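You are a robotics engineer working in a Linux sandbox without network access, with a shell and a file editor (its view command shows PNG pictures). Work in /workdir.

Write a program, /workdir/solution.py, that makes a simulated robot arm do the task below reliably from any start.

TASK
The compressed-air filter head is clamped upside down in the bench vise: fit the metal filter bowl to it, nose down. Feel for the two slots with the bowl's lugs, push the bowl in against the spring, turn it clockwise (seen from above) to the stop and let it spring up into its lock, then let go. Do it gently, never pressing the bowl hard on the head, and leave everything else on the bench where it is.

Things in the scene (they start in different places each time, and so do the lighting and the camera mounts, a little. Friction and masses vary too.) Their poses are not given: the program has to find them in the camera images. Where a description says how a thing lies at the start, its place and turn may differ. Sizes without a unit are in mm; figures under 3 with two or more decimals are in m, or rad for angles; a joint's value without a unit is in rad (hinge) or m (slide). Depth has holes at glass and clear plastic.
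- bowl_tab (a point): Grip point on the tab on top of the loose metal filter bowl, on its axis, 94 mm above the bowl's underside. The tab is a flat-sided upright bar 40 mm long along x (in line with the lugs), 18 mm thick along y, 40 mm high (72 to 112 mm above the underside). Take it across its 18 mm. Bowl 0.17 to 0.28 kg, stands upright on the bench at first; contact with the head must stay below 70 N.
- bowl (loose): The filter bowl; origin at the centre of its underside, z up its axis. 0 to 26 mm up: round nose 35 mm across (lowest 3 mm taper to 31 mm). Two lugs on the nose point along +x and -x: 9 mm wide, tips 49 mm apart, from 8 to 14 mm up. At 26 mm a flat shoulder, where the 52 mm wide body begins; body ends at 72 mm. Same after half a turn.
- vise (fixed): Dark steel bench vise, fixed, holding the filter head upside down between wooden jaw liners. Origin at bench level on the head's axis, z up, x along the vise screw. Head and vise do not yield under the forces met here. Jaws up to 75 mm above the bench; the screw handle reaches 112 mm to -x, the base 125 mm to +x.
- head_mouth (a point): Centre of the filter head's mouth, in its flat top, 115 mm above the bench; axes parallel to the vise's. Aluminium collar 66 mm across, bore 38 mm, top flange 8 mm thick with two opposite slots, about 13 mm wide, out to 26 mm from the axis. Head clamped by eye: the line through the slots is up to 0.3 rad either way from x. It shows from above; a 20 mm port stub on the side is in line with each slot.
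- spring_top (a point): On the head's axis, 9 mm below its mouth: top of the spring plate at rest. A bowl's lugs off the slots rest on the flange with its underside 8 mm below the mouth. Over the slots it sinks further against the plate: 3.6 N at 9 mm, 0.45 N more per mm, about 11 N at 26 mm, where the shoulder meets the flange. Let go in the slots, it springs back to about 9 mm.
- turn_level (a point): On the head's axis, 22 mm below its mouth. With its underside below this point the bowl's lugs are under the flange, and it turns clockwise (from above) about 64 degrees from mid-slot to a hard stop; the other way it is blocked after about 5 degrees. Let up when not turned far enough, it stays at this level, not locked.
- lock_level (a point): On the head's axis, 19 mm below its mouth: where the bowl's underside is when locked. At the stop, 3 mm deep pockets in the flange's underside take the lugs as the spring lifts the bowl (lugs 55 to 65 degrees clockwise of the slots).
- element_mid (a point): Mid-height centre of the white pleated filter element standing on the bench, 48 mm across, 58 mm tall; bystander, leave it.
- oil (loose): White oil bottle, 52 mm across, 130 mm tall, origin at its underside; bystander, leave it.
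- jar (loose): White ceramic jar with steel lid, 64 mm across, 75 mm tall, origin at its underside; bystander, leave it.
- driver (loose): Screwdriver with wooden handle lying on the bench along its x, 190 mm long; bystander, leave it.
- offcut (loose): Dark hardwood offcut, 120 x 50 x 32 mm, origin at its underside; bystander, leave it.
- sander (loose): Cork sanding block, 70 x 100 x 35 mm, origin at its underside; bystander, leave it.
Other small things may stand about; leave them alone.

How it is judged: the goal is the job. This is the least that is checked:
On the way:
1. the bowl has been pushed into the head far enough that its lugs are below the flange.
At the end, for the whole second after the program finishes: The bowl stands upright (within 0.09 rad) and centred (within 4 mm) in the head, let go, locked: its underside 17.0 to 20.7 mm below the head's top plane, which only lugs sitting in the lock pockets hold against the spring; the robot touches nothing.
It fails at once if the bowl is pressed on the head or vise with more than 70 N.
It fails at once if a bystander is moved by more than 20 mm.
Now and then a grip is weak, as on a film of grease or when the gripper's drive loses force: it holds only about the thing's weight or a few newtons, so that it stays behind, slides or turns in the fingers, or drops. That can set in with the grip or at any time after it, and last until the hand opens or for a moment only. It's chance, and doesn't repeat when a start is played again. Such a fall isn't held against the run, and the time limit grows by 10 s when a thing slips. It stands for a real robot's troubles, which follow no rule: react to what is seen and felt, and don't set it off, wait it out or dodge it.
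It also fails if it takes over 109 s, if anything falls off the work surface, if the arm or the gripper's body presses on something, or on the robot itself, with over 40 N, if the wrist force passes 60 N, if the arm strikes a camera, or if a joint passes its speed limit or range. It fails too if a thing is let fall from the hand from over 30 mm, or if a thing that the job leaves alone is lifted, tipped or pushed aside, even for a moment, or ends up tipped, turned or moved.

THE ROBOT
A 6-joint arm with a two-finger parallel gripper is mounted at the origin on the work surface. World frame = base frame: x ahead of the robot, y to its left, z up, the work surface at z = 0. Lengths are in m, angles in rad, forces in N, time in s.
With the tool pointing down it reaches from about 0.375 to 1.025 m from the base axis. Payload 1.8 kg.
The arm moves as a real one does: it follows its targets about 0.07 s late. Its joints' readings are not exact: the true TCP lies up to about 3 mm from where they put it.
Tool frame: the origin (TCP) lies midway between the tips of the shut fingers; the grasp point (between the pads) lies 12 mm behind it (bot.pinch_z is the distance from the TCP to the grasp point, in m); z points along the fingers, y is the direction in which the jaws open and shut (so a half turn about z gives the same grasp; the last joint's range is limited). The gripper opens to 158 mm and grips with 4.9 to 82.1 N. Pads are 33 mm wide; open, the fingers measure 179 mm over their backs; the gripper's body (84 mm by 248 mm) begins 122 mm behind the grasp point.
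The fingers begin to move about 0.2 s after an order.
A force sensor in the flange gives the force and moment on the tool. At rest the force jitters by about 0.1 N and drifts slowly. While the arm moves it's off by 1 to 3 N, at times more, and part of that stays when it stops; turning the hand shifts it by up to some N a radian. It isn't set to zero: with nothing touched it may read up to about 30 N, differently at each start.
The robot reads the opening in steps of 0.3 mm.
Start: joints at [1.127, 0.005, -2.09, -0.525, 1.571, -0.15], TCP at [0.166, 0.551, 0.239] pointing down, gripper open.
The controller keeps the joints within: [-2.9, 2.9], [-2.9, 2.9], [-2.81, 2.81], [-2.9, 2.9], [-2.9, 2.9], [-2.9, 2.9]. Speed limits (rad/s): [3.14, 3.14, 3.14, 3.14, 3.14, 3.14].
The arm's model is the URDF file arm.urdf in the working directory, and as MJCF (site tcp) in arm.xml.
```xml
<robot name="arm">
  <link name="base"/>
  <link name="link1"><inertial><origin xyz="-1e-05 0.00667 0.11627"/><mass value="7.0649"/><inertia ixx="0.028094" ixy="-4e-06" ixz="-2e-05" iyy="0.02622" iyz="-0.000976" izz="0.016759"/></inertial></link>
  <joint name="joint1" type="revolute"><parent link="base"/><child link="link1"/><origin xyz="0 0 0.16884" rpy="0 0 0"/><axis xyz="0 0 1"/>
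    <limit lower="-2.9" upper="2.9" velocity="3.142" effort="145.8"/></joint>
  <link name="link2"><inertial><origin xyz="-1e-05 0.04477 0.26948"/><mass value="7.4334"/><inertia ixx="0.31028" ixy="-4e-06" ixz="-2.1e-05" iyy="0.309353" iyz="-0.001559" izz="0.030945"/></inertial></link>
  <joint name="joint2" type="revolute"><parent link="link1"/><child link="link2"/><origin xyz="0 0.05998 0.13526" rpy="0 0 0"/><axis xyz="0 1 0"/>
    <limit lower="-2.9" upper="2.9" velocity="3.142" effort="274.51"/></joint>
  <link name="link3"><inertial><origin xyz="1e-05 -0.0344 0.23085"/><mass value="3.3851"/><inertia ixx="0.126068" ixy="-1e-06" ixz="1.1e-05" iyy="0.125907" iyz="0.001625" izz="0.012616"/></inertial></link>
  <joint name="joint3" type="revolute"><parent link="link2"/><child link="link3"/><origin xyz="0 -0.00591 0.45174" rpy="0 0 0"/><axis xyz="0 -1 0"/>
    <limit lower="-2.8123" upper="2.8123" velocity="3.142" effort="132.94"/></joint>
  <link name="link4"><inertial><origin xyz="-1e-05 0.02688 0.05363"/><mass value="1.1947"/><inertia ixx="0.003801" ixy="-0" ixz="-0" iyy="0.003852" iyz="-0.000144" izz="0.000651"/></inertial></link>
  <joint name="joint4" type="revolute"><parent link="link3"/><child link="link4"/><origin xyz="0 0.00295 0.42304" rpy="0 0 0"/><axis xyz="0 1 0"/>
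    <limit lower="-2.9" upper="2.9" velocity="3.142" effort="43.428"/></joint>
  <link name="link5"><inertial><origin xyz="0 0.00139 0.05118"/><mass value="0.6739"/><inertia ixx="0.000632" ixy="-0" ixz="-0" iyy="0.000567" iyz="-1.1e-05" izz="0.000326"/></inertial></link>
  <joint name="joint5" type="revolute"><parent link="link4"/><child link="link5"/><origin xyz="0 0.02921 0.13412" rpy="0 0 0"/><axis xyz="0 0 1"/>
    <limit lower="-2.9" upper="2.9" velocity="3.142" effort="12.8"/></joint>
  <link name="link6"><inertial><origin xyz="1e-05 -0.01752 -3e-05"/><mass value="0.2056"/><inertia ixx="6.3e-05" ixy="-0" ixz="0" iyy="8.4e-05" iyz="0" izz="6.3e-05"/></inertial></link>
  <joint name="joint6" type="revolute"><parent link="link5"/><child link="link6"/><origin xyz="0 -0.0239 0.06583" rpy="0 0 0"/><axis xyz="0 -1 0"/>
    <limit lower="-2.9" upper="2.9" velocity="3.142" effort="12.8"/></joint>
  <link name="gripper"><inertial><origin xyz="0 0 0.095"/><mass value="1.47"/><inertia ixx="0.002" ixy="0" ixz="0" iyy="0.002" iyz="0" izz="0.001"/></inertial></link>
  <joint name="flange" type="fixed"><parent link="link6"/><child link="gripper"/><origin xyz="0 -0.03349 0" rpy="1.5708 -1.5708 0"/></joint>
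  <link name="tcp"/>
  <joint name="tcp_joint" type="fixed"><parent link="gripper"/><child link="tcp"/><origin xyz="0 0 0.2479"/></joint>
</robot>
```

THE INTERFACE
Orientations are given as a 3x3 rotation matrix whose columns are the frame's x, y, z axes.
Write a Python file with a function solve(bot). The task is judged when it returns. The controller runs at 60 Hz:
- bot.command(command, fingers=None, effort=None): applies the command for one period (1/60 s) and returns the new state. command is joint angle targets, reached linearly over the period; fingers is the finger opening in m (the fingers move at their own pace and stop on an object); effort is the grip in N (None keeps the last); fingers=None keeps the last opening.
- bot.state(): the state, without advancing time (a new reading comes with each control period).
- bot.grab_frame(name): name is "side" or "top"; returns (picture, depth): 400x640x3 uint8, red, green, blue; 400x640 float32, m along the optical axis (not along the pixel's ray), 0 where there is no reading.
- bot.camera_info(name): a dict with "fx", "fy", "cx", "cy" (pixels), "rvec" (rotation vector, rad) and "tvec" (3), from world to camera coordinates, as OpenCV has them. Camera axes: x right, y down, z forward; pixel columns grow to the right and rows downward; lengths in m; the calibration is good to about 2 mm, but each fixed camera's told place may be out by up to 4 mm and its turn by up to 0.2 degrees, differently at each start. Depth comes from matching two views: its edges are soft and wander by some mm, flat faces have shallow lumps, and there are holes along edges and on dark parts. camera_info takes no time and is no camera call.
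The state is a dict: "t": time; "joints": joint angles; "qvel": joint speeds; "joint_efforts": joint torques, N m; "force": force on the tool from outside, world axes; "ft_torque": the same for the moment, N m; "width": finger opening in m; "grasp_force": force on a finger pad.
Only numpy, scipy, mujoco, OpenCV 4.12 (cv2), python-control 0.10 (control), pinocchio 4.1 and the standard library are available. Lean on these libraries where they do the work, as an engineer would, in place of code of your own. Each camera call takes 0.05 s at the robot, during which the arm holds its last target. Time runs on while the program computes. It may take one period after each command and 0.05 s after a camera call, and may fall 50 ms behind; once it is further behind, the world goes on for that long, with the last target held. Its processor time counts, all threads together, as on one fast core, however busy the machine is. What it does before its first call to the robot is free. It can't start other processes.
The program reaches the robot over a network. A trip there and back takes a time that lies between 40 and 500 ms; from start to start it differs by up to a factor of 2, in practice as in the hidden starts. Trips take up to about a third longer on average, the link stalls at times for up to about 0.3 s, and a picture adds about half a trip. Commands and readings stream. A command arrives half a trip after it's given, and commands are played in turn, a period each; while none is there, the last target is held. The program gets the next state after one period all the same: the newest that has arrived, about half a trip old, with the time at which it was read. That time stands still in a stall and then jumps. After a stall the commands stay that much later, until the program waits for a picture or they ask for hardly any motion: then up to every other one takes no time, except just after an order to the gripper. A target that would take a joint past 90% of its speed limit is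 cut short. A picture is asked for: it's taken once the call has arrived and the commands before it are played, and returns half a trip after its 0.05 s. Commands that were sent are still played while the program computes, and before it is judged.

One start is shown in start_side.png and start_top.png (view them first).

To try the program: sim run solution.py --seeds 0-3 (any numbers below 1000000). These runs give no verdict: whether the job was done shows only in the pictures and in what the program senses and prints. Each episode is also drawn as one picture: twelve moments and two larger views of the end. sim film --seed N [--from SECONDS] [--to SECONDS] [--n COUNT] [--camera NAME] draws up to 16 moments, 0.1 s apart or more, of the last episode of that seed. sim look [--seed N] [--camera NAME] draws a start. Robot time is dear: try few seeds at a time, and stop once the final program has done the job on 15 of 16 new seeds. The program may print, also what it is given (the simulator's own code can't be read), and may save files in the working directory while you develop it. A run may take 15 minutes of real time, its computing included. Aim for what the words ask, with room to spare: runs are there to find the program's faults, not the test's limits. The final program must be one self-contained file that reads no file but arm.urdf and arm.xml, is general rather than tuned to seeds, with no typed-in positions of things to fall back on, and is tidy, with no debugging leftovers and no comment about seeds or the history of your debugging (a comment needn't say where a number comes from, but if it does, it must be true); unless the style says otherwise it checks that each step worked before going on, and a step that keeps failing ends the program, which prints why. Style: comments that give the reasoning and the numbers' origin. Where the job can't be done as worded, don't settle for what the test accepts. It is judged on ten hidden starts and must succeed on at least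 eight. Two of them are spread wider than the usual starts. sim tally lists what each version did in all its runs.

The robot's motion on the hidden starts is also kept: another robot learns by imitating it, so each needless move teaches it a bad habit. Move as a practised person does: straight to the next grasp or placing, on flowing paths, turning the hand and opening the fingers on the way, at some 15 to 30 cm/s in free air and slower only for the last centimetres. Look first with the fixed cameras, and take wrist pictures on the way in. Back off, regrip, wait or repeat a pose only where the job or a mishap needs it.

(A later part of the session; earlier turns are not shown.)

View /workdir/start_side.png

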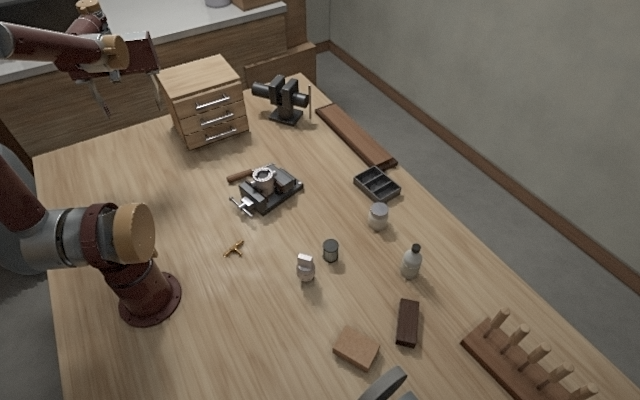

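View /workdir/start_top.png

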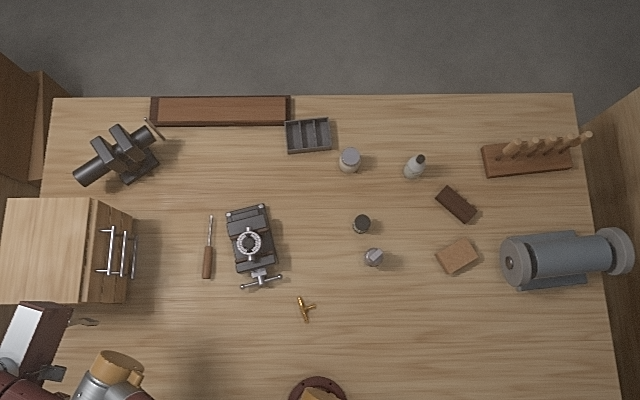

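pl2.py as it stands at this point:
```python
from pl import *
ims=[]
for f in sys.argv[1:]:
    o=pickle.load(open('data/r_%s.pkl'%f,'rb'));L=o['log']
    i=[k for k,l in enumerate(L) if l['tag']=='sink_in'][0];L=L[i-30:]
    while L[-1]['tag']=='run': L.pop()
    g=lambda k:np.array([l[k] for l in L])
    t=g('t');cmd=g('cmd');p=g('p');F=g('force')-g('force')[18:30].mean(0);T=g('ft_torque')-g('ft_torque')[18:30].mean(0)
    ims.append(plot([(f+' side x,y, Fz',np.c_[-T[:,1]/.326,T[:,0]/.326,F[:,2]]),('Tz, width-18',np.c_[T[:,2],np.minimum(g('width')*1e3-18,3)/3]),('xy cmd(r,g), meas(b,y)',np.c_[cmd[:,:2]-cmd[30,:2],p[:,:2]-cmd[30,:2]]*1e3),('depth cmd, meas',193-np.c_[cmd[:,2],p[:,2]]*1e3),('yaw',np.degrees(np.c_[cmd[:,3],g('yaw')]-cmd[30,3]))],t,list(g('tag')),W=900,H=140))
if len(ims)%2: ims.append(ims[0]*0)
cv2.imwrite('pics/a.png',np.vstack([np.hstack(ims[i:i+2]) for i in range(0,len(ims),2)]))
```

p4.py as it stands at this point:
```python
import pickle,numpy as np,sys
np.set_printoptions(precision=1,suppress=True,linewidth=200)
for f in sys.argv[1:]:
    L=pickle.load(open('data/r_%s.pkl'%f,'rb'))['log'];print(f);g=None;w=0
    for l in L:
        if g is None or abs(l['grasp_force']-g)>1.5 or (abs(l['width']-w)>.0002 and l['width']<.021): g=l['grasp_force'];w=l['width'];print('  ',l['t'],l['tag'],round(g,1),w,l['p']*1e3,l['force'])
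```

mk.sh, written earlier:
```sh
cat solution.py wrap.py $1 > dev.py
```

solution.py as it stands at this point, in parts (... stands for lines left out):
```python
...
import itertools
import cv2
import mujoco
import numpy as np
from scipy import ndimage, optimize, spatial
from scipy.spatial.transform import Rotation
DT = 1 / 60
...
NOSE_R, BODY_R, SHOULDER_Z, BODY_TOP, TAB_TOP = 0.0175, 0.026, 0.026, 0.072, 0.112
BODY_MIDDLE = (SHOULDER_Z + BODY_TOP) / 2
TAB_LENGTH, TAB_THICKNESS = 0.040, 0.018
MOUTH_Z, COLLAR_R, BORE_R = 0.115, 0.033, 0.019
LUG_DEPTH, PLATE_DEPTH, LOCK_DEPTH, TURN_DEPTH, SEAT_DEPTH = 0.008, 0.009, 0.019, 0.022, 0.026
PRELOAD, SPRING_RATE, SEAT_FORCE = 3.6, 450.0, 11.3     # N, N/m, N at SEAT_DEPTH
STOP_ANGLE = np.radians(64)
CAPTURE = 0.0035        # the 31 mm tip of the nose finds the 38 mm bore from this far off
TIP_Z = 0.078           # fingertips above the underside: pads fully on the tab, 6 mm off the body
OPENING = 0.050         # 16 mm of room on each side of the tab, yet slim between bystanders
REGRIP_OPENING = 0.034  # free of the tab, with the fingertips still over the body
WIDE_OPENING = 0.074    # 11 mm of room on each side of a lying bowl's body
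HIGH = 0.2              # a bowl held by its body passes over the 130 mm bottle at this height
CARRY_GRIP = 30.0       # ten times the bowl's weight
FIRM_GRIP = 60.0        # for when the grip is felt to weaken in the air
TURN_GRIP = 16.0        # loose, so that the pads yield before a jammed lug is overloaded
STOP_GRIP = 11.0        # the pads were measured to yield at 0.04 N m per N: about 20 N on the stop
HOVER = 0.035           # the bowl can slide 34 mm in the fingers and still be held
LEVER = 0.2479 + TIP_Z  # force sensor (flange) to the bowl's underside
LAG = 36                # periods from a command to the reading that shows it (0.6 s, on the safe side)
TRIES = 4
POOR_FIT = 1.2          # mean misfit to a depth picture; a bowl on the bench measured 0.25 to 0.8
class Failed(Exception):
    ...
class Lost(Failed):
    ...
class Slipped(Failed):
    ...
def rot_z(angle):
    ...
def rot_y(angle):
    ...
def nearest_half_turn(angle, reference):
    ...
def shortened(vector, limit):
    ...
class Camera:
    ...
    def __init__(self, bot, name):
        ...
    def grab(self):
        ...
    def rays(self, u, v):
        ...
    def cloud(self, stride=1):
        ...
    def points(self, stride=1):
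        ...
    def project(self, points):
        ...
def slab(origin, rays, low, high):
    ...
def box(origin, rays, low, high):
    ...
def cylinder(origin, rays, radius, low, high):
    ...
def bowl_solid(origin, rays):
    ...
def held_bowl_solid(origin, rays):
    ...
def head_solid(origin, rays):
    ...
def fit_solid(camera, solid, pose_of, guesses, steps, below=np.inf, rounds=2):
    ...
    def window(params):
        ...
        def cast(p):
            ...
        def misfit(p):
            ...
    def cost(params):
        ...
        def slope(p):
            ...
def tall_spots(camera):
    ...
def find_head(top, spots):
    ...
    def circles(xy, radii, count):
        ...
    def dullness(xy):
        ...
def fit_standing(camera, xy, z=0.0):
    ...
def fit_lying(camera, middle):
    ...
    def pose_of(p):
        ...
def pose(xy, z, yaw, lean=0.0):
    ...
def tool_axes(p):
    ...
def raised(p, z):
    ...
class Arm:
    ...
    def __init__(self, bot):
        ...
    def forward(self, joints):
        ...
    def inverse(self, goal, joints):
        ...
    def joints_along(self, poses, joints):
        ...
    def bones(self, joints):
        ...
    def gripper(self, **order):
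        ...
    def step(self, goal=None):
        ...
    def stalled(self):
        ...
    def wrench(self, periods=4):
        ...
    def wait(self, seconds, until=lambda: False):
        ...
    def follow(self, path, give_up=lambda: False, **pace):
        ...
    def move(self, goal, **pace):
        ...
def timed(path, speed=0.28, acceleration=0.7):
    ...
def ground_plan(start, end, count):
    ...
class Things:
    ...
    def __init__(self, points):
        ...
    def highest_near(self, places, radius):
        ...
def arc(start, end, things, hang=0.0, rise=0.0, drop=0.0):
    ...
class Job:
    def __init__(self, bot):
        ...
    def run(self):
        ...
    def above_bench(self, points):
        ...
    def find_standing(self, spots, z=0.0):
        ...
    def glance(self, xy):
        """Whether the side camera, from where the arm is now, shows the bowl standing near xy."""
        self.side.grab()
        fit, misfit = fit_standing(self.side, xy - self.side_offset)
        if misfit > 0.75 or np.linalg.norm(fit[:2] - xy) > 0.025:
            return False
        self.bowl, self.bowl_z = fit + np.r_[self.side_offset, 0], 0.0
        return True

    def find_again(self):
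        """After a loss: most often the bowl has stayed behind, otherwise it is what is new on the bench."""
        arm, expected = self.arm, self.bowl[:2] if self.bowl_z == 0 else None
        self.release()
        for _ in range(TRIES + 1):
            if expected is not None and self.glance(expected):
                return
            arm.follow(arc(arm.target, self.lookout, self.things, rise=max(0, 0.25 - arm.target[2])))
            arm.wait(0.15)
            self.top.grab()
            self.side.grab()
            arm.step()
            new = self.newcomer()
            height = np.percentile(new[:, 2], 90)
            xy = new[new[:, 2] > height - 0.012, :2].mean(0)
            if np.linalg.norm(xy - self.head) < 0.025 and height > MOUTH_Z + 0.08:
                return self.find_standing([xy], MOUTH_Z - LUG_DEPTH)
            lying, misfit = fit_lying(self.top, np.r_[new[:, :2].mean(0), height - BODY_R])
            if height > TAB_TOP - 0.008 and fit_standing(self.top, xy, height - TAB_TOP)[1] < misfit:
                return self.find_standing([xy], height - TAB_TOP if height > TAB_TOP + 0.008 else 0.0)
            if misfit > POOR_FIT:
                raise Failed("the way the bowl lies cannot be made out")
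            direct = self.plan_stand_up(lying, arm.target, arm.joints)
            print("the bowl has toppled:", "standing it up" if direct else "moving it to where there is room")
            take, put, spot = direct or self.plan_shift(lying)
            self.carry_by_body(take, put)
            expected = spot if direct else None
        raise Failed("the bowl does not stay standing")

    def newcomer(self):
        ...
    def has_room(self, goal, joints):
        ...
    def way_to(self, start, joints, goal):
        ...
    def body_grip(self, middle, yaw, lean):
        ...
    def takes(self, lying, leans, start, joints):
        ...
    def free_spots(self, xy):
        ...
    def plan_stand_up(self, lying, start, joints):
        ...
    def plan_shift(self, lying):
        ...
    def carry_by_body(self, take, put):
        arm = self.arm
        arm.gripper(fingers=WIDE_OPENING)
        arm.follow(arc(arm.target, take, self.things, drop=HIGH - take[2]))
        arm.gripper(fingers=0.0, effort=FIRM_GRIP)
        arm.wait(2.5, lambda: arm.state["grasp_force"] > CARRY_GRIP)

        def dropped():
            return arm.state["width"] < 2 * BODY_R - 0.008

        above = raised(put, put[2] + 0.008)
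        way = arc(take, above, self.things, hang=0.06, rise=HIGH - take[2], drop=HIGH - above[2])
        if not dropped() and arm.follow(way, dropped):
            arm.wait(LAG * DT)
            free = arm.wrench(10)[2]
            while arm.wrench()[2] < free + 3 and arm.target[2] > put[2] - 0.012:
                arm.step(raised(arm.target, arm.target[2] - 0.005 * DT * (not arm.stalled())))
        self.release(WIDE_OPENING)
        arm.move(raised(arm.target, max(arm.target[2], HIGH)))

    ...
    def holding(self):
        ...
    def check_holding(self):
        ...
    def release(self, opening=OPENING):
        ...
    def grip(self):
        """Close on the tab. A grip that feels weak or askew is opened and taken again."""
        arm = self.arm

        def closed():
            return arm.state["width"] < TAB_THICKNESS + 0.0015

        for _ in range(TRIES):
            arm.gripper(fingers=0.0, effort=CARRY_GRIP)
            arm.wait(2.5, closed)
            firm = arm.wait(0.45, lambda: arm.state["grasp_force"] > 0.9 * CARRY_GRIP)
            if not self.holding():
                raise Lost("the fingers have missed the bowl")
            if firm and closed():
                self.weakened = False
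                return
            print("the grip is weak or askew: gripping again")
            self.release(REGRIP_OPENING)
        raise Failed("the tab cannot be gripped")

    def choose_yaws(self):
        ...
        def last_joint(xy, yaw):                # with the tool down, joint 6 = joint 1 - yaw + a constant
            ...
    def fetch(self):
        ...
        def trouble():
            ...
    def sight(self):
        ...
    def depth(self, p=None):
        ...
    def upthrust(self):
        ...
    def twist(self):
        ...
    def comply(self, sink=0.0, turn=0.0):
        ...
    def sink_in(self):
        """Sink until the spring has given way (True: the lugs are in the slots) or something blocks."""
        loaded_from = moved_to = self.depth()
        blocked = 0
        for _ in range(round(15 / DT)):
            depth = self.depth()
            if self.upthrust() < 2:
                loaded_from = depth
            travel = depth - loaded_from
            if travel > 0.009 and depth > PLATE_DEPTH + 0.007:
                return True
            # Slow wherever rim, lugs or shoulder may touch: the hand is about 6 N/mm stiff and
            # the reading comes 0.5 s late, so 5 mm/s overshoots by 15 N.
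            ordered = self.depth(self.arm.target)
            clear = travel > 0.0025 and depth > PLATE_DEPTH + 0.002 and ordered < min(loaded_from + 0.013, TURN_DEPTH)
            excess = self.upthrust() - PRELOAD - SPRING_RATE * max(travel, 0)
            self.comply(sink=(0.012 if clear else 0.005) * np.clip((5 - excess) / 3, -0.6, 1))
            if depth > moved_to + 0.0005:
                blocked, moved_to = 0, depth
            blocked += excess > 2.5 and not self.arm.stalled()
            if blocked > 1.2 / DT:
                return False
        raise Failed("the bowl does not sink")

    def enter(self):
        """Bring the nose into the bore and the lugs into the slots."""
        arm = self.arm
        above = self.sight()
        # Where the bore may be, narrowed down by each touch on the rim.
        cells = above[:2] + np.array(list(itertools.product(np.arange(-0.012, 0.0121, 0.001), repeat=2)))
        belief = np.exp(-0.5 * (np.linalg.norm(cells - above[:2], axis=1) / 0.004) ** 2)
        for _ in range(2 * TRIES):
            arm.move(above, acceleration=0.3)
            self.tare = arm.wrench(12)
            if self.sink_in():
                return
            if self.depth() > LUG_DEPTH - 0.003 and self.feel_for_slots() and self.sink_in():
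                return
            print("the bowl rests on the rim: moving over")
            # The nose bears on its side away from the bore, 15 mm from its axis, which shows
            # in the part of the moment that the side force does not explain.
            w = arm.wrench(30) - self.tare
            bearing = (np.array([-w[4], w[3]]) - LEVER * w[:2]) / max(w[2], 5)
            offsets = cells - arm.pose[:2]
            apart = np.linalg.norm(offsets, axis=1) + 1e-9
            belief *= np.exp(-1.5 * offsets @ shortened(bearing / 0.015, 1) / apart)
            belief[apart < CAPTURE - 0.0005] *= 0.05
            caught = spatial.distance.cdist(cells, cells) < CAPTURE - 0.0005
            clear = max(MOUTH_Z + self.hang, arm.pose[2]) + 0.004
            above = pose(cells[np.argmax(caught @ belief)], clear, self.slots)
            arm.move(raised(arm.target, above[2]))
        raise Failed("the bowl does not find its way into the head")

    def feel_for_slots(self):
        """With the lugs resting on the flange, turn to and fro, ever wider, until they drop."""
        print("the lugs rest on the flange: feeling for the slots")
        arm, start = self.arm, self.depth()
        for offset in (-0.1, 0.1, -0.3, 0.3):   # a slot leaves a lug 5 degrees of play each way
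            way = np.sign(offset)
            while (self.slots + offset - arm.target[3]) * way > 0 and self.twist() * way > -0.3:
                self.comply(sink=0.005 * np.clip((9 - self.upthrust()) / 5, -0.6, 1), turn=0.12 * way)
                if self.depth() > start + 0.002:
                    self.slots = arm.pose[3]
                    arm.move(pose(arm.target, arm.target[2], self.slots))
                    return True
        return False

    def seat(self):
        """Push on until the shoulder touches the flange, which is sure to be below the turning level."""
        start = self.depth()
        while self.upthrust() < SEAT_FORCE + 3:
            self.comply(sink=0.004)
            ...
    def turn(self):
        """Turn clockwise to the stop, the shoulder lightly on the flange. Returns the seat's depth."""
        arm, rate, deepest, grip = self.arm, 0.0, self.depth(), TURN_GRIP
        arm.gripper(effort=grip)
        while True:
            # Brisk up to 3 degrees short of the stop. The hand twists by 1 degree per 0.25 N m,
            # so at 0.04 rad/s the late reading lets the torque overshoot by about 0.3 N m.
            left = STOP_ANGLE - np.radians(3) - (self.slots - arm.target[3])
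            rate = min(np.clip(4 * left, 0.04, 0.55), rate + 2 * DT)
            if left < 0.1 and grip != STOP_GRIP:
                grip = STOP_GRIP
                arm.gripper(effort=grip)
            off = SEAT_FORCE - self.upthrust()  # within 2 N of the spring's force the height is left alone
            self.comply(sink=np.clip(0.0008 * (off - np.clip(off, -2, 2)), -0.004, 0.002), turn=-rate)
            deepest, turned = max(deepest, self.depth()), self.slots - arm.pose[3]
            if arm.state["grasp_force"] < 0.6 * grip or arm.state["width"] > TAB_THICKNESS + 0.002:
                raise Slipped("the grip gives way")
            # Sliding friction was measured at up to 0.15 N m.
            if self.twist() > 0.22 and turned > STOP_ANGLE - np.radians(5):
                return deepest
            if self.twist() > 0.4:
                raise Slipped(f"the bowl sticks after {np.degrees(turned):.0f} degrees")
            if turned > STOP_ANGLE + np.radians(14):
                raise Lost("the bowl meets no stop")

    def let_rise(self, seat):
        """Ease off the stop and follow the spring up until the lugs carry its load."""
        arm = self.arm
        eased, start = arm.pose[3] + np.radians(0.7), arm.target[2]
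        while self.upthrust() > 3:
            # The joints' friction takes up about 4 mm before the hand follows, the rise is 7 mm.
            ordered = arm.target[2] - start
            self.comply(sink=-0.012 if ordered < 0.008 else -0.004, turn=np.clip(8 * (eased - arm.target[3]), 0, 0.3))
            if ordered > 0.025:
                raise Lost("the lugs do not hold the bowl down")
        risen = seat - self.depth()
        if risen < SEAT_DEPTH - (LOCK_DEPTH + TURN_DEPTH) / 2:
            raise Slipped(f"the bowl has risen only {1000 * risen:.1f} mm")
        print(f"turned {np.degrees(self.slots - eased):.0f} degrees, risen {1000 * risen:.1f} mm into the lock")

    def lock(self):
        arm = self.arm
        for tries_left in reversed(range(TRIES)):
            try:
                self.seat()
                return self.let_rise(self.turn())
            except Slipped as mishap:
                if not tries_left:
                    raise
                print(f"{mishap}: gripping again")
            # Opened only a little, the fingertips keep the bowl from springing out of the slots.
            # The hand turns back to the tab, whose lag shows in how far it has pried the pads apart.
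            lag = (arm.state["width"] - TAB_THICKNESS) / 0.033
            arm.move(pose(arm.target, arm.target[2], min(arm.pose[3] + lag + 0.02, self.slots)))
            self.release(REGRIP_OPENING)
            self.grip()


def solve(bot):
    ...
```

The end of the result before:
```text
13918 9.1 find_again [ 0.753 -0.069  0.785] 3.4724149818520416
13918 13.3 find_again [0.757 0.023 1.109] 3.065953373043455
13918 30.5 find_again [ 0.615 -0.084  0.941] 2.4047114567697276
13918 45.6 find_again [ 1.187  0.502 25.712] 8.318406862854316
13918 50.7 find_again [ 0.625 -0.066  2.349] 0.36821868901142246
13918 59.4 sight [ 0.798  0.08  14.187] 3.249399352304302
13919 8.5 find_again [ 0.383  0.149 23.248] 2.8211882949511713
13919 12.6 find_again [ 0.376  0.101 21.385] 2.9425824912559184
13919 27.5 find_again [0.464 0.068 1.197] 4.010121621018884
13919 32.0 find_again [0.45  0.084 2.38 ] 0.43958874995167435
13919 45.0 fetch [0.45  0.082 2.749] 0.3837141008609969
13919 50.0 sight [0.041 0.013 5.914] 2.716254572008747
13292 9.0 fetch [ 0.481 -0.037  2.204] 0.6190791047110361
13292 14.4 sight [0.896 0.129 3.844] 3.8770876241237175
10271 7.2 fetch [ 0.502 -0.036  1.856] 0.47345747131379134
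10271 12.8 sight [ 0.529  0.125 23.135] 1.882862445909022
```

```bash
cd /workdir; python3 - <<'E'
s=open('solution.py').read()
def R(a,b):
    global s
    assert a in s,a
    s=s.replace(a,b)
def between(a,b,new):
    global s
    i=s.index(a);j=s.index(b,i);s=s[:i]+new+s[j:]
R("TURN_GRIP = 16.0","TURN_GRIP = 20.0")
R("misfit > 0.75 or","misfit > 0.9 or")
R('''        arm.move(raised(arm.target, max(arm.target[2], HIGH)))
''','''        # Straight up, then upright: a leaning hand would hide the bowl from the side camera.
        clear = raised(arm.target, max(arm.target[2], HIGH))
        arm.follow(np.array([arm.target, clear, pose(clear, clear[2] + 0.06, clear[3])]))
''')
between("            lying, misfit = fit_lying","            if misfit > POOR_FIT:\n                raise Failed(\"the way",'''            if abs(height - TAB_TOP) < 0.008 and fit_standing(self.top, xy)[1] < POOR_FIT:
                return self.find_standing([xy])
            lying, misfit = fit_lying(self.top, np.r_[new[:, :2].mean(0), height - BODY_R])
            if lying[4] > np.radians(80):       # upright after all, on top of something
                return self.find_standing([xy], height - TAB_TOP)
''')
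R('''            if misfit > POOR_FIT:
                raise Failed("the way''','''            if misfit > POOR_FIT or lying[4] < -np.radians(40):
                raise Failed("the way''')
R('''        arm.gripper(effort=grip)
        while True:''','''        running = self.twist()
        arm.gripper(effort=grip)
        while True:''')
between("            # Sliding friction was","                raise Slipped(f\"the bowl sticks",'''            # Friction and the sensor's shift on turning add up to 0.3 N m, so the stop is told by
            # a rise over what the twist was just before.
            if turned < STOP_ANGLE - np.radians(5):
                running += 0.1 * (self.twist() - running)
            elif self.twist() > running + 0.15:
                return deepest
            if self.twist() > 0.65:
''')
between("        if risen < SEAT_DEPTH","    def lock(self)",'''        # In the pockets the bowl rises 7 mm, short of them 4 mm. A slip or a tilt in the fingers
        # falsifies that, and then a stop felt at the right angle shows the lugs to be at the pockets.
        in_pockets = risen > SEAT_DEPTH - (LOCK_DEPTH + TURN_DEPTH) / 2
        if not (in_pockets or risen > 0.002 and abs(turned - STOP_ANGLE) < np.radians(2.5)):
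            raise Slipped(f"the bowl has risen only {1000 * risen:.1f} mm")
        print(f"stop felt after {np.degrees(turned):.0f} degrees, risen {1000 * risen:.1f} mm")

''')
R('''        arm = self.arm
        eased, start''','''        arm = self.arm
        turned = self.slots - arm.pose[3]
        eased, start''')
open('solution.py','w').write(s)
E
cat > h1.py <<'E'
# dev only: aim off by 6 mm and misjudge the slots by 11 degrees
_sg=Job.sight
def sg(s):
    p=_sg(s); a=s.bowl[2]*7; p[:2]+=.006*np.array([np.cos(a),np.sin(a)]); d=.19*np.sign(np.sin(a*3)); s.slots+=d; p[3]+=d; print('off',a%6.28,d); return p
Job.sight=sg
E
cat > h2.py <<'E'
# dev only: weak drive at lift-off, and again in the turn
_S={}
def _pre(a):
    if _L and _L[-1]['tag']=='grip' and a.state['grasp_force']>27 and 'a' not in _S and False: pass
    n=sum(l['tag']=='turn' for l in _L[-200:])
    if n==40 and 'b' not in _S: _S['b']=1; a.gripper(effort=4.9)
    if _L and _L[-1]['tag']=='grip' and 'a' not in _S:
        _S['n']=_S.get('n',0)+(a.state['width']<.045 or _S.get('n',0)>0 or True)
        if _S['n']==28: _S['a']=1; a.gripper(effort=5)
E
cat > h3.py <<'E'
# dev only: let go over the head
_S={}
_sg=Job.sight
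def sg(s):
    p=_sg(s)
    if not _S:
        _S['a']=1; s.arm.move(raised(p,p[2]+.012)); s.arm.gripper(fingers=.03); s.arm.move(raised(p,p[2]+.05)); s.arm.gripper(fingers=0.); s.arm.wait(1); s.check_holding()
    return p
Job.sight=sg
E
sh mk.sh h1.py; sim run dev.py --seeds 14-16;sh mk.sh h2.py; sim run dev.py --seeds 17;sh mk.sh h3.py; sim run dev.py --seeds 18
```

```text
seed 14: ran (51.91 s, 0.84 s of it while the program computed)
  peaks (forces smoothed over 0.04 s; joint_speed as a share of its limit): {'wrist_N': 24.07, 'joint_speed': 0.4}
  printed:
    9.0 off 2.5557499168190843 0.19
    12.7 the bowl rests on the rim: moving over
    19.6 the lugs rest on the flange: feeling for the slots
    32.9 the bowl has risen only 5.3 mm: gripping again
    41.4 the bowl has risen only 4.1 mm: gripping again
    48.6 stop felt after 66 degrees, risen 5.1 mm
    50.2 the bowl is locked in the head
    50.2 /workdir/data/r_16047.pkl
seed 15: ran (45.4 s, 0.81 s of it while the program computed)
  peaks (forces smoothed over 0.04 s; joint_speed as a share of its limit): {'wrist_N': 27.49, 'joint_speed': 0.3}
  printed:
    8.9 off 5.345641613659923 -0.19
    12.7 the bowl rests on the rim: moving over
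    16.8 the bowl rests on the rim: moving over
    22.2 the lugs rest on the flange: feeling for the slots
    42.1 stop felt after 63 degrees, risen 6.7 mm
    43.7 the bowl is locked in the head
    43.7 /workdir/data/r_16048.pkl
seed 16: ran (40.71 s, 0.78 s of it while the program computed)
  peaks (forces smoothed over 0.04 s; joint_speed as a share of its limit): {'wrist_N': 21.08, 'joint_speed': 0.27}
  printed:
    8.5 off 2.883856695444207 0.19
    13.8 the lugs rest on the flange: feeling for the slots
    17.0 the bowl rests on the rim: moving over
    20.7 the bowl rests on the rim: moving over
    37.6 stop felt after 71 degrees, risen 6.8 mm
    39.1 the bowl is locked in the head
    39.1 /workdir/data/r_16049.pkl
seed 14 drawn, picture: /workdir/pics/film_28_14.png
seed 15 drawn, picture: /workdir/pics/film_28_15.png
seed 16 drawn, picture: /workdir/pics/film_28_16.png
3 run
seed 17: ran (31.82 s, 0.85 s of it while the program computed)
  peaks (forces smoothed over 0.04 s; joint_speed as a share of its limit): {'wrist_N': 18.9, 'joint_speed': 0.48}
  printed:
    7.0 the grip weakens at lift-off: setting the bowl down
    28.4 stop felt after 65 degrees, risen 7.1 mm
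    30.1 the bowl is locked in the head
    30.1 /workdir/data/r_17958.pkl
seed 17 drawn, picture: /workdir/pics/film_29_17.png
1 run
seed 18: ran (41.66 s, 2.0 s of it while the program computed)
  peaks (forces smoothed over 0.04 s; joint_speed as a share of its limit): {'wrist_N': 21.39, 'joint_speed': 0.33}
  printed:
    11.3 the bowl has slipped out of the fingers: looking for it
    21.0 the grip weakens at lift-off: setting the bowl down
    38.5 stop felt after 65 degrees, risen 7.0 mm
    40.1 the bowl is locked in the head
    40.1 /workdir/data/r_18603.pkl
seed 18 drawn, picture: /workdir/pics/film_30_18.png
1 run
```

```bash
cd /workdir; python3 pl2.py 16047 16048 16049 17958; python3 p4.py 17958 18603 | awk '$3>3 || NF==1'
```

View /workdir/pics/a.png

```text
17958
   6.6917 grip 30.1 0.01798 [ 478.8 -283.6   78.5] [ 8.2  2.2 -2.2]
   6.8083 fetch 5.7 0.01798 [ 478.5 -283.8   78.4] [ 6.2  0.2 -2.9]
   7.5333 release 15.7 0.01798 [ 477.3 -282.7   78.7] [ 6.4  1.1 -3.9]
   8.9583 grip 16.0 0.01798 [ 478.4 -282.7   77.8] [ 6.6  1.6 -1. ]
   8.975 grip 30.0 0.01798 [ 478.4 -282.7   77.8] [ 5.9  1.1 -1.1]
   18.3167 seat 31.5 0.01798 [464.4  46.2 171.3] [8.7 1.8 2.3]
   19.9333 seat 33.0 0.01798 [464.6  46.5 164.9] [ 7.3 -0.2  4.3]
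   21.2333 seat 34.8 0.01798 [464.9  46.5 160.3] [6.2 0.  8.4]
   21.4833 seat 36.3 0.01798 [465.7  46.4 160.3] [ 6.  -0.4 10.2]
   21.7667 turn 37.9 0.01798 [466.7  46.2 160.3] [ 4.9 -0.7 13.8]
   22.0083 turn 28.4 0.01798 [467.4  46.  160.3] [ 5.3 -1.5 14.6]
   22.6833 turn 14.2 0.01798 [467.5  46.2 160.2] [ 8.8 -0.5 11.9]
   23.0667 turn 12.4 0.01798 [466.4  46.1 160.3] [ 9.8 -1.3  8.6]
   23.9167 turn 17.3 0.01798 [465.9  46.3 160.4] [ 9.  -1.6  8.8]
   26.9917 let_rise 15.4 0.01798 [467.1  46.4 160.4] [ 6.3 -1.5 11.9]
   27.1333 let_rise 13.9 0.01798 [467.1  46.4 160.4] [ 9.5 -1.6  6.3]
   28.4 let_rise 12.0 0.01798 [467.   46.5 167.3] [12.5 -1.3 -0.9]
   28.525 release 11.5 0.01829 [466.1  46.6 167.5] [14.5 -2.2 -5.2]
18603
   6.075 grip 22.0 0.01798 [ 386.  -219.4   78.8] [-0.3 -4.6 -1.8]
   6.0917 grip 30.0 0.01798 [ 386.  -219.5   78.8] [-2.4 -3.8  1.4]
   20.6167 grip 23.1 0.01798 [423.1  90.1 185.6] [-0.7 -2.6  0.3]
   20.6417 grip 30.0 0.01798 [423.1  90.1 185.6] [-1.1 -2.9  1.6]
   20.825 fetch 23.2 0.01798 [423.2  90.2 185.4] [-0.7 -2.9  1.8]
   20.8417 fetch 20.5 0.01798 [423.2  90.2 185.4] [-1.  -3.   1.7]
   20.875 fetch 18.7 0.01798 [423.2  90.2 185.4] [-1.2 -2.9  2. ]
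   22.7083 grip 21.0 0.01798 [423.9  89.  185.7] [-0.9 -4.3 -0.1]
   22.7333 grip 29.8 0.01798 [423.8  89.3 185.6] [-1.2 -2.9 -0. ]
   32.0833 turn 20.0 0.01798 [423.2  91.7 168.5] [-7.8 -5.7 21. ]
   34.0583 turn 11.0 0.01798 [421.7  91.6 168.8] [ 1.5 -4.8  9.4]
   38.6333 release 11.1 0.01829 [420.2  91.1 175.5] [ 6.6 -3.9 -0.2]
```

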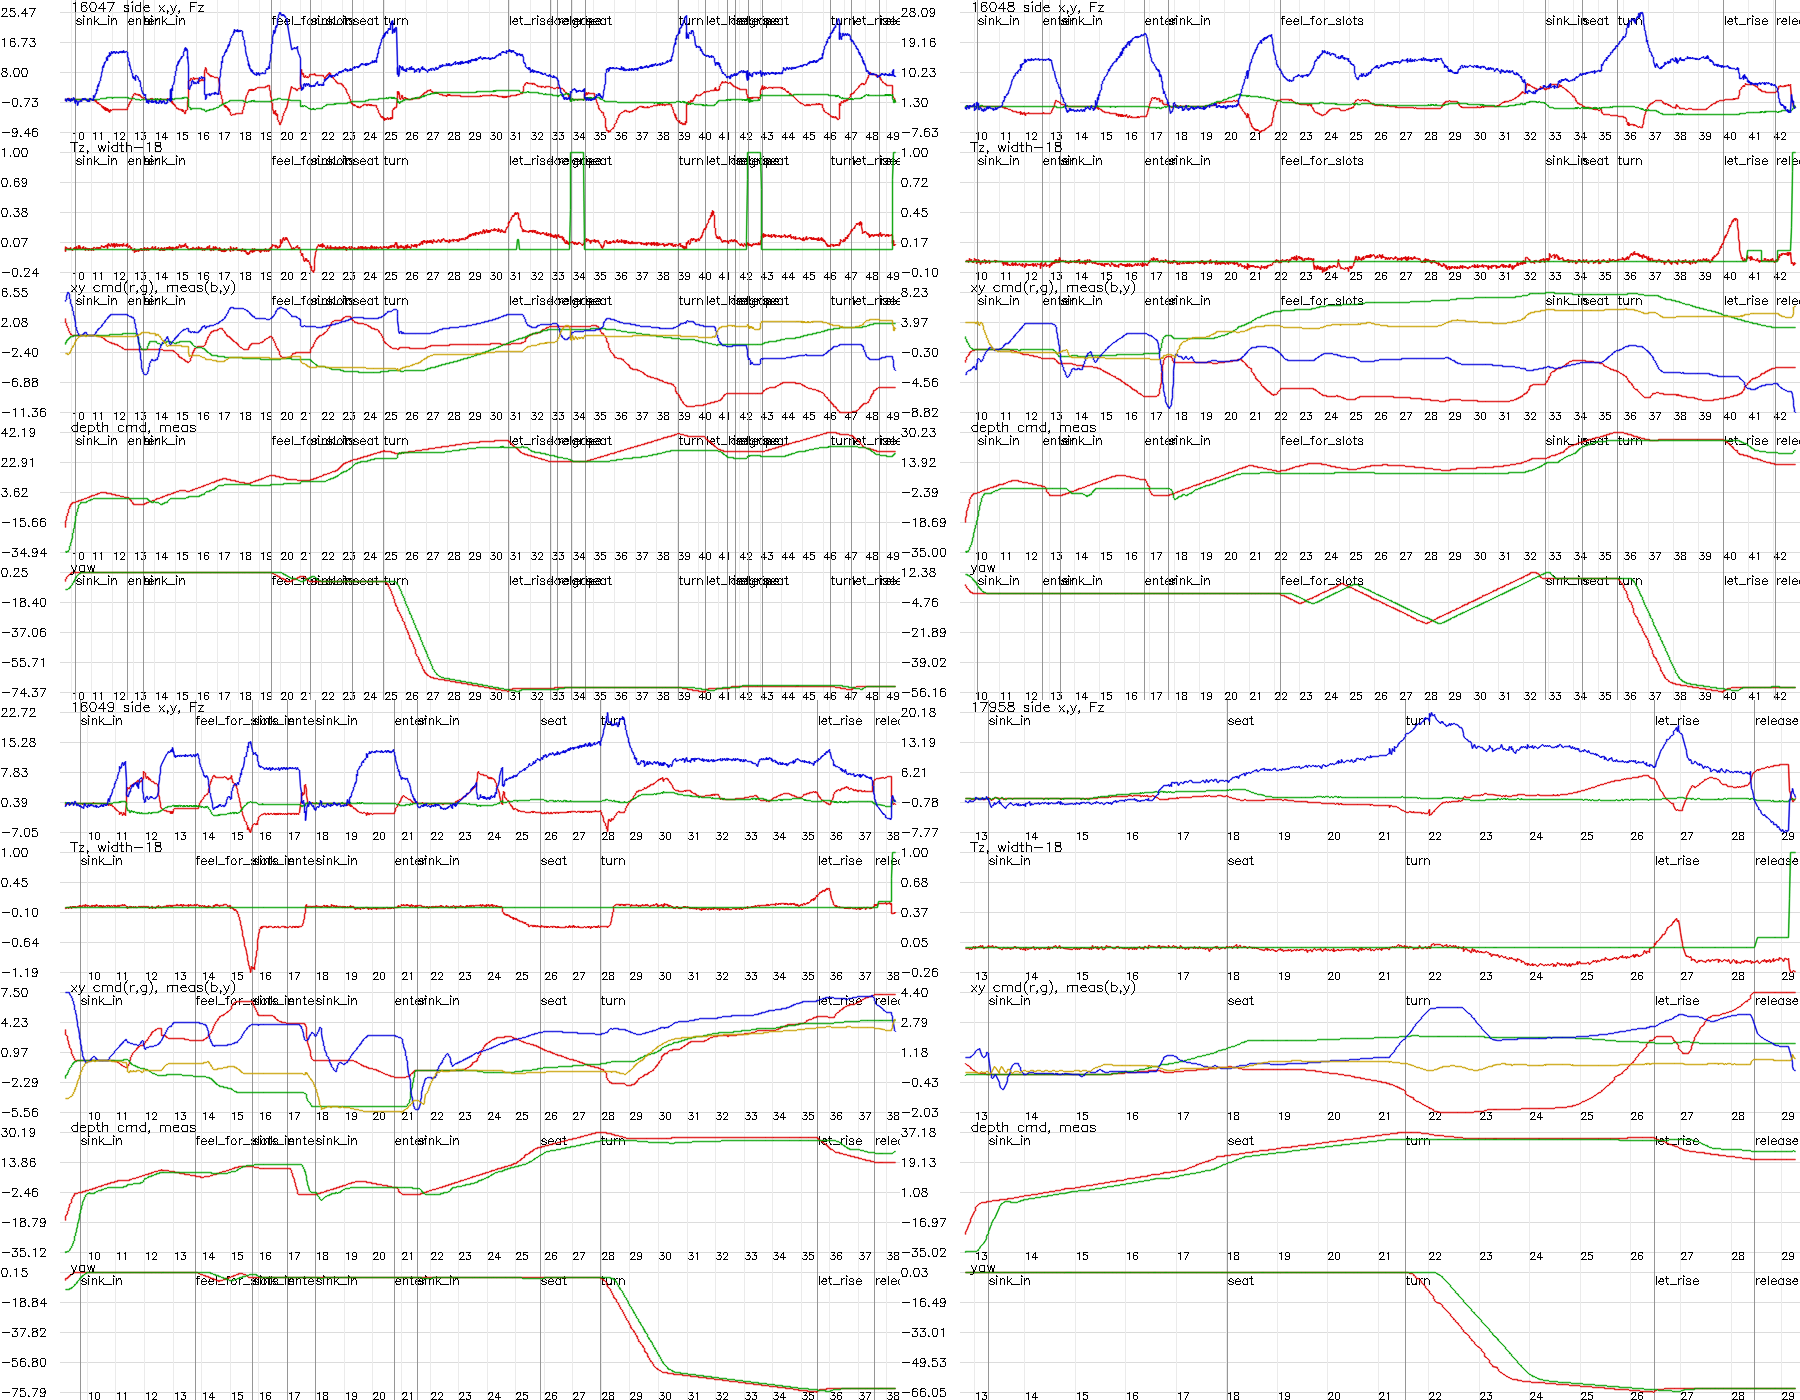

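```bash
cd /workdir; python3 - <<'E'
s=open('solution.py').read()
def R(a,b):
    global s
    assert a in s,a
    s=s.replace(a,b)
def between(a,b,new):
    global s
    i=s.index(a);j=s.index(b,i);s=s[:i]+new+s[j:]
R('''        for _ in range(2 * TRIES):
            arm.move(above, acceleration=0.3)
            self.tare = arm.wrench(12)
''','''        arm.move(above, acceleration=0.3)
        self.tare = arm.wrench(12)
        for _ in range(2 * TRIES):
''')
R('''            arm.move(raised(arm.target, above[2]))
''','''            arm.follow(np.array([arm.target, raised(arm.target, clear), above]), acceleration=0.1)
            arm.wait(LAG * DT, lambda: self.upthrust() < 2)
''')
R('''        loaded_from = moved_to = self.depth()
        blocked = 0
''','''        moved_to, blocked = self.depth(), 0
        loaded_from = min(moved_to, PLATE_DEPTH)    # the depth at which the load began
''')
R('''            self.comply(sink=(0.012 if clear else 0.005) * np.clip((5 - excess) / 3, -0.6, 1))
''','''            rub = self.twist() - np.clip(self.twist(), -0.1, 0.1)       # a lug against a slot's wall
            self.comply(sink=(0.012 if clear else 0.005) * np.clip((5 - excess) / 3, -0.6, 1), turn=0.08 * rub)
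''')
between("        arm, start = self.arm, self.depth()\n        for offset","    def seat",'''        arm, start = self.arm, self.depth()
        arm.gripper(effort=TURN_GRIP)
        for offset in (-0.12, 0.12, -0.3, 0.3):     # a slot leaves a lug 0.09 rad of play each way
            way, rest = np.sign(offset), 0
            # At the end of each sweep the readings are let catch up, lest a drop goes unnoticed.
            while rest < LAG:
                sweeping = not rest and (self.slots + offset - arm.target[3]) * way > 0 and self.twist() * way > -0.3
                rest += not sweeping
                self.comply(sink=0.005 * np.clip((12 - self.upthrust()) / 6, -0.3, 1), turn=0.12 * way * sweeping)
                if self.depth() > start + 0.002:
                    self.slots = arm.pose[3]
                    arm.move(pose(arm.target, arm.target[2], self.slots))
                    return True
        return False

''')
open('solution.py','w').write(s)
E
cat > h2.py <<'E'
# dev only: weak drive in the turn
_S={}
def _pre(a):
    n=sum(l['tag']=='turn' for l in _L[-200:])
    if n==WHEN and 'b' not in _S: _S['b']=1; a.gripper(effort=4.9)
E
sh mk.sh h1.py; sim run dev.py --seeds 14-16; (echo WHEN=50; cat h2.py touch.py) > h.py; sh mk.sh h.py; sim run dev.py --seeds 19; (echo WHEN=1; cat h2.py touch.py) > h.py; sh mk.sh h.py; sim run dev.py --seeds 20
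```

```text
seed 14: ran (33.46 s, 0.81 s of it while the program computed)
  peaks (forces smoothed over 0.04 s; joint_speed as a share of its limit): {'wrist_N': 17.84, 'joint_speed': 0.4}
  printed:
    9.0 off 2.5557499168190843 0.19
    13.1 the bowl rests on the rim: moving over
    18.2 the lugs rest on the flange: feeling for the slots
    30.2 stop felt after 68 degrees, risen 7.0 mm
    31.8 the bowl is locked in the head
    31.8 /workdir/data/r_19495.pkl
seed 15: ran (49.6 s, 0.85 s of it while the program computed)
  peaks (forces smoothed over 0.04 s; joint_speed as a share of its limit): {'wrist_N': 19.2, 'joint_speed': 0.3}
  printed:
    8.9 off 5.345641613659923 -0.19
    12.7 the bowl rests on the rim: moving over
    16.6 the bowl rests on the rim: moving over
    20.6 the bowl rests on the rim: moving over
    26.5 the lugs rest on the flange: feeling for the slots
    46.4 stop felt after 61 degrees, risen 6.8 mm
    47.9 the bowl is locked in the head
    47.9 /workdir/data/r_19496.pkl
seed 16: ran (49.18 s, 0.85 s of it while the program computed)
  peaks (forces smoothed over 0.04 s; joint_speed as a share of its limit): {'wrist_N': 59.55, 'joint_speed': 0.27}
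  printed:
    8.6 off 2.883856695444207 0.19
    12.3 the bowl rests on the rim: moving over
    18.7 the lugs rest on the flange: feeling for the slots
    30.8 the bowl has risen only 2.7 mm: gripping again
    37.2 the grip gives way: gripping again
    46.0 stop felt after 67 degrees, risen 7.2 mm
    47.6 the bowl is locked in the head
    47.6 /workdir/data/r_19498.pkl
seed 14 drawn, picture: /workdir/pics/film_33_14.png
seed 15 drawn, picture: /workdir/pics/film_33_15.png
seed 16 drawn, picture: /workdir/pics/film_33_16.png
3 run
seed 19: ran (38.3 s, 0.77 s of it while the program computed)
  peaks (forces smoothed over 0.04 s; joint_speed as a share of its limit): {'wrist_N': 20.1, 'joint_speed': 0.35}
  printed:
    17.7 the grip gives way: gripping again
    22.9 the grip gives way: gripping again
    29.9 stop felt after 64 degrees, risen 7.1 mm
    36.1 TOUCH depth 19.6; seat tcp depth 32.6
    36.8 the bowl is locked in the head
    36.8 /workdir/data/r_21067.pkl
seed 19 drawn, picture: /workdir/pics/film_34_19.png
1 run
seed 20: ran (37.05 s, 0.74 s of it while the program computed)
  peaks (forces smoothed over 0.04 s; joint_speed as a share of its limit): {'wrist_N': 20.2, 'joint_speed': 0.25}
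  printed:
    17.5 the grip gives way: gripping again
    28.1 stop felt after 65 degrees, risen 7.1 mm
    34.7 TOUCH depth 19.7; seat tcp depth 32.8
    35.3 the bowl is locked in the head
    35.3 /workdir/data/r_21772.pkl
seed 20 drawn, picture: /workdir/pics/film_35_20.png
1 run
```

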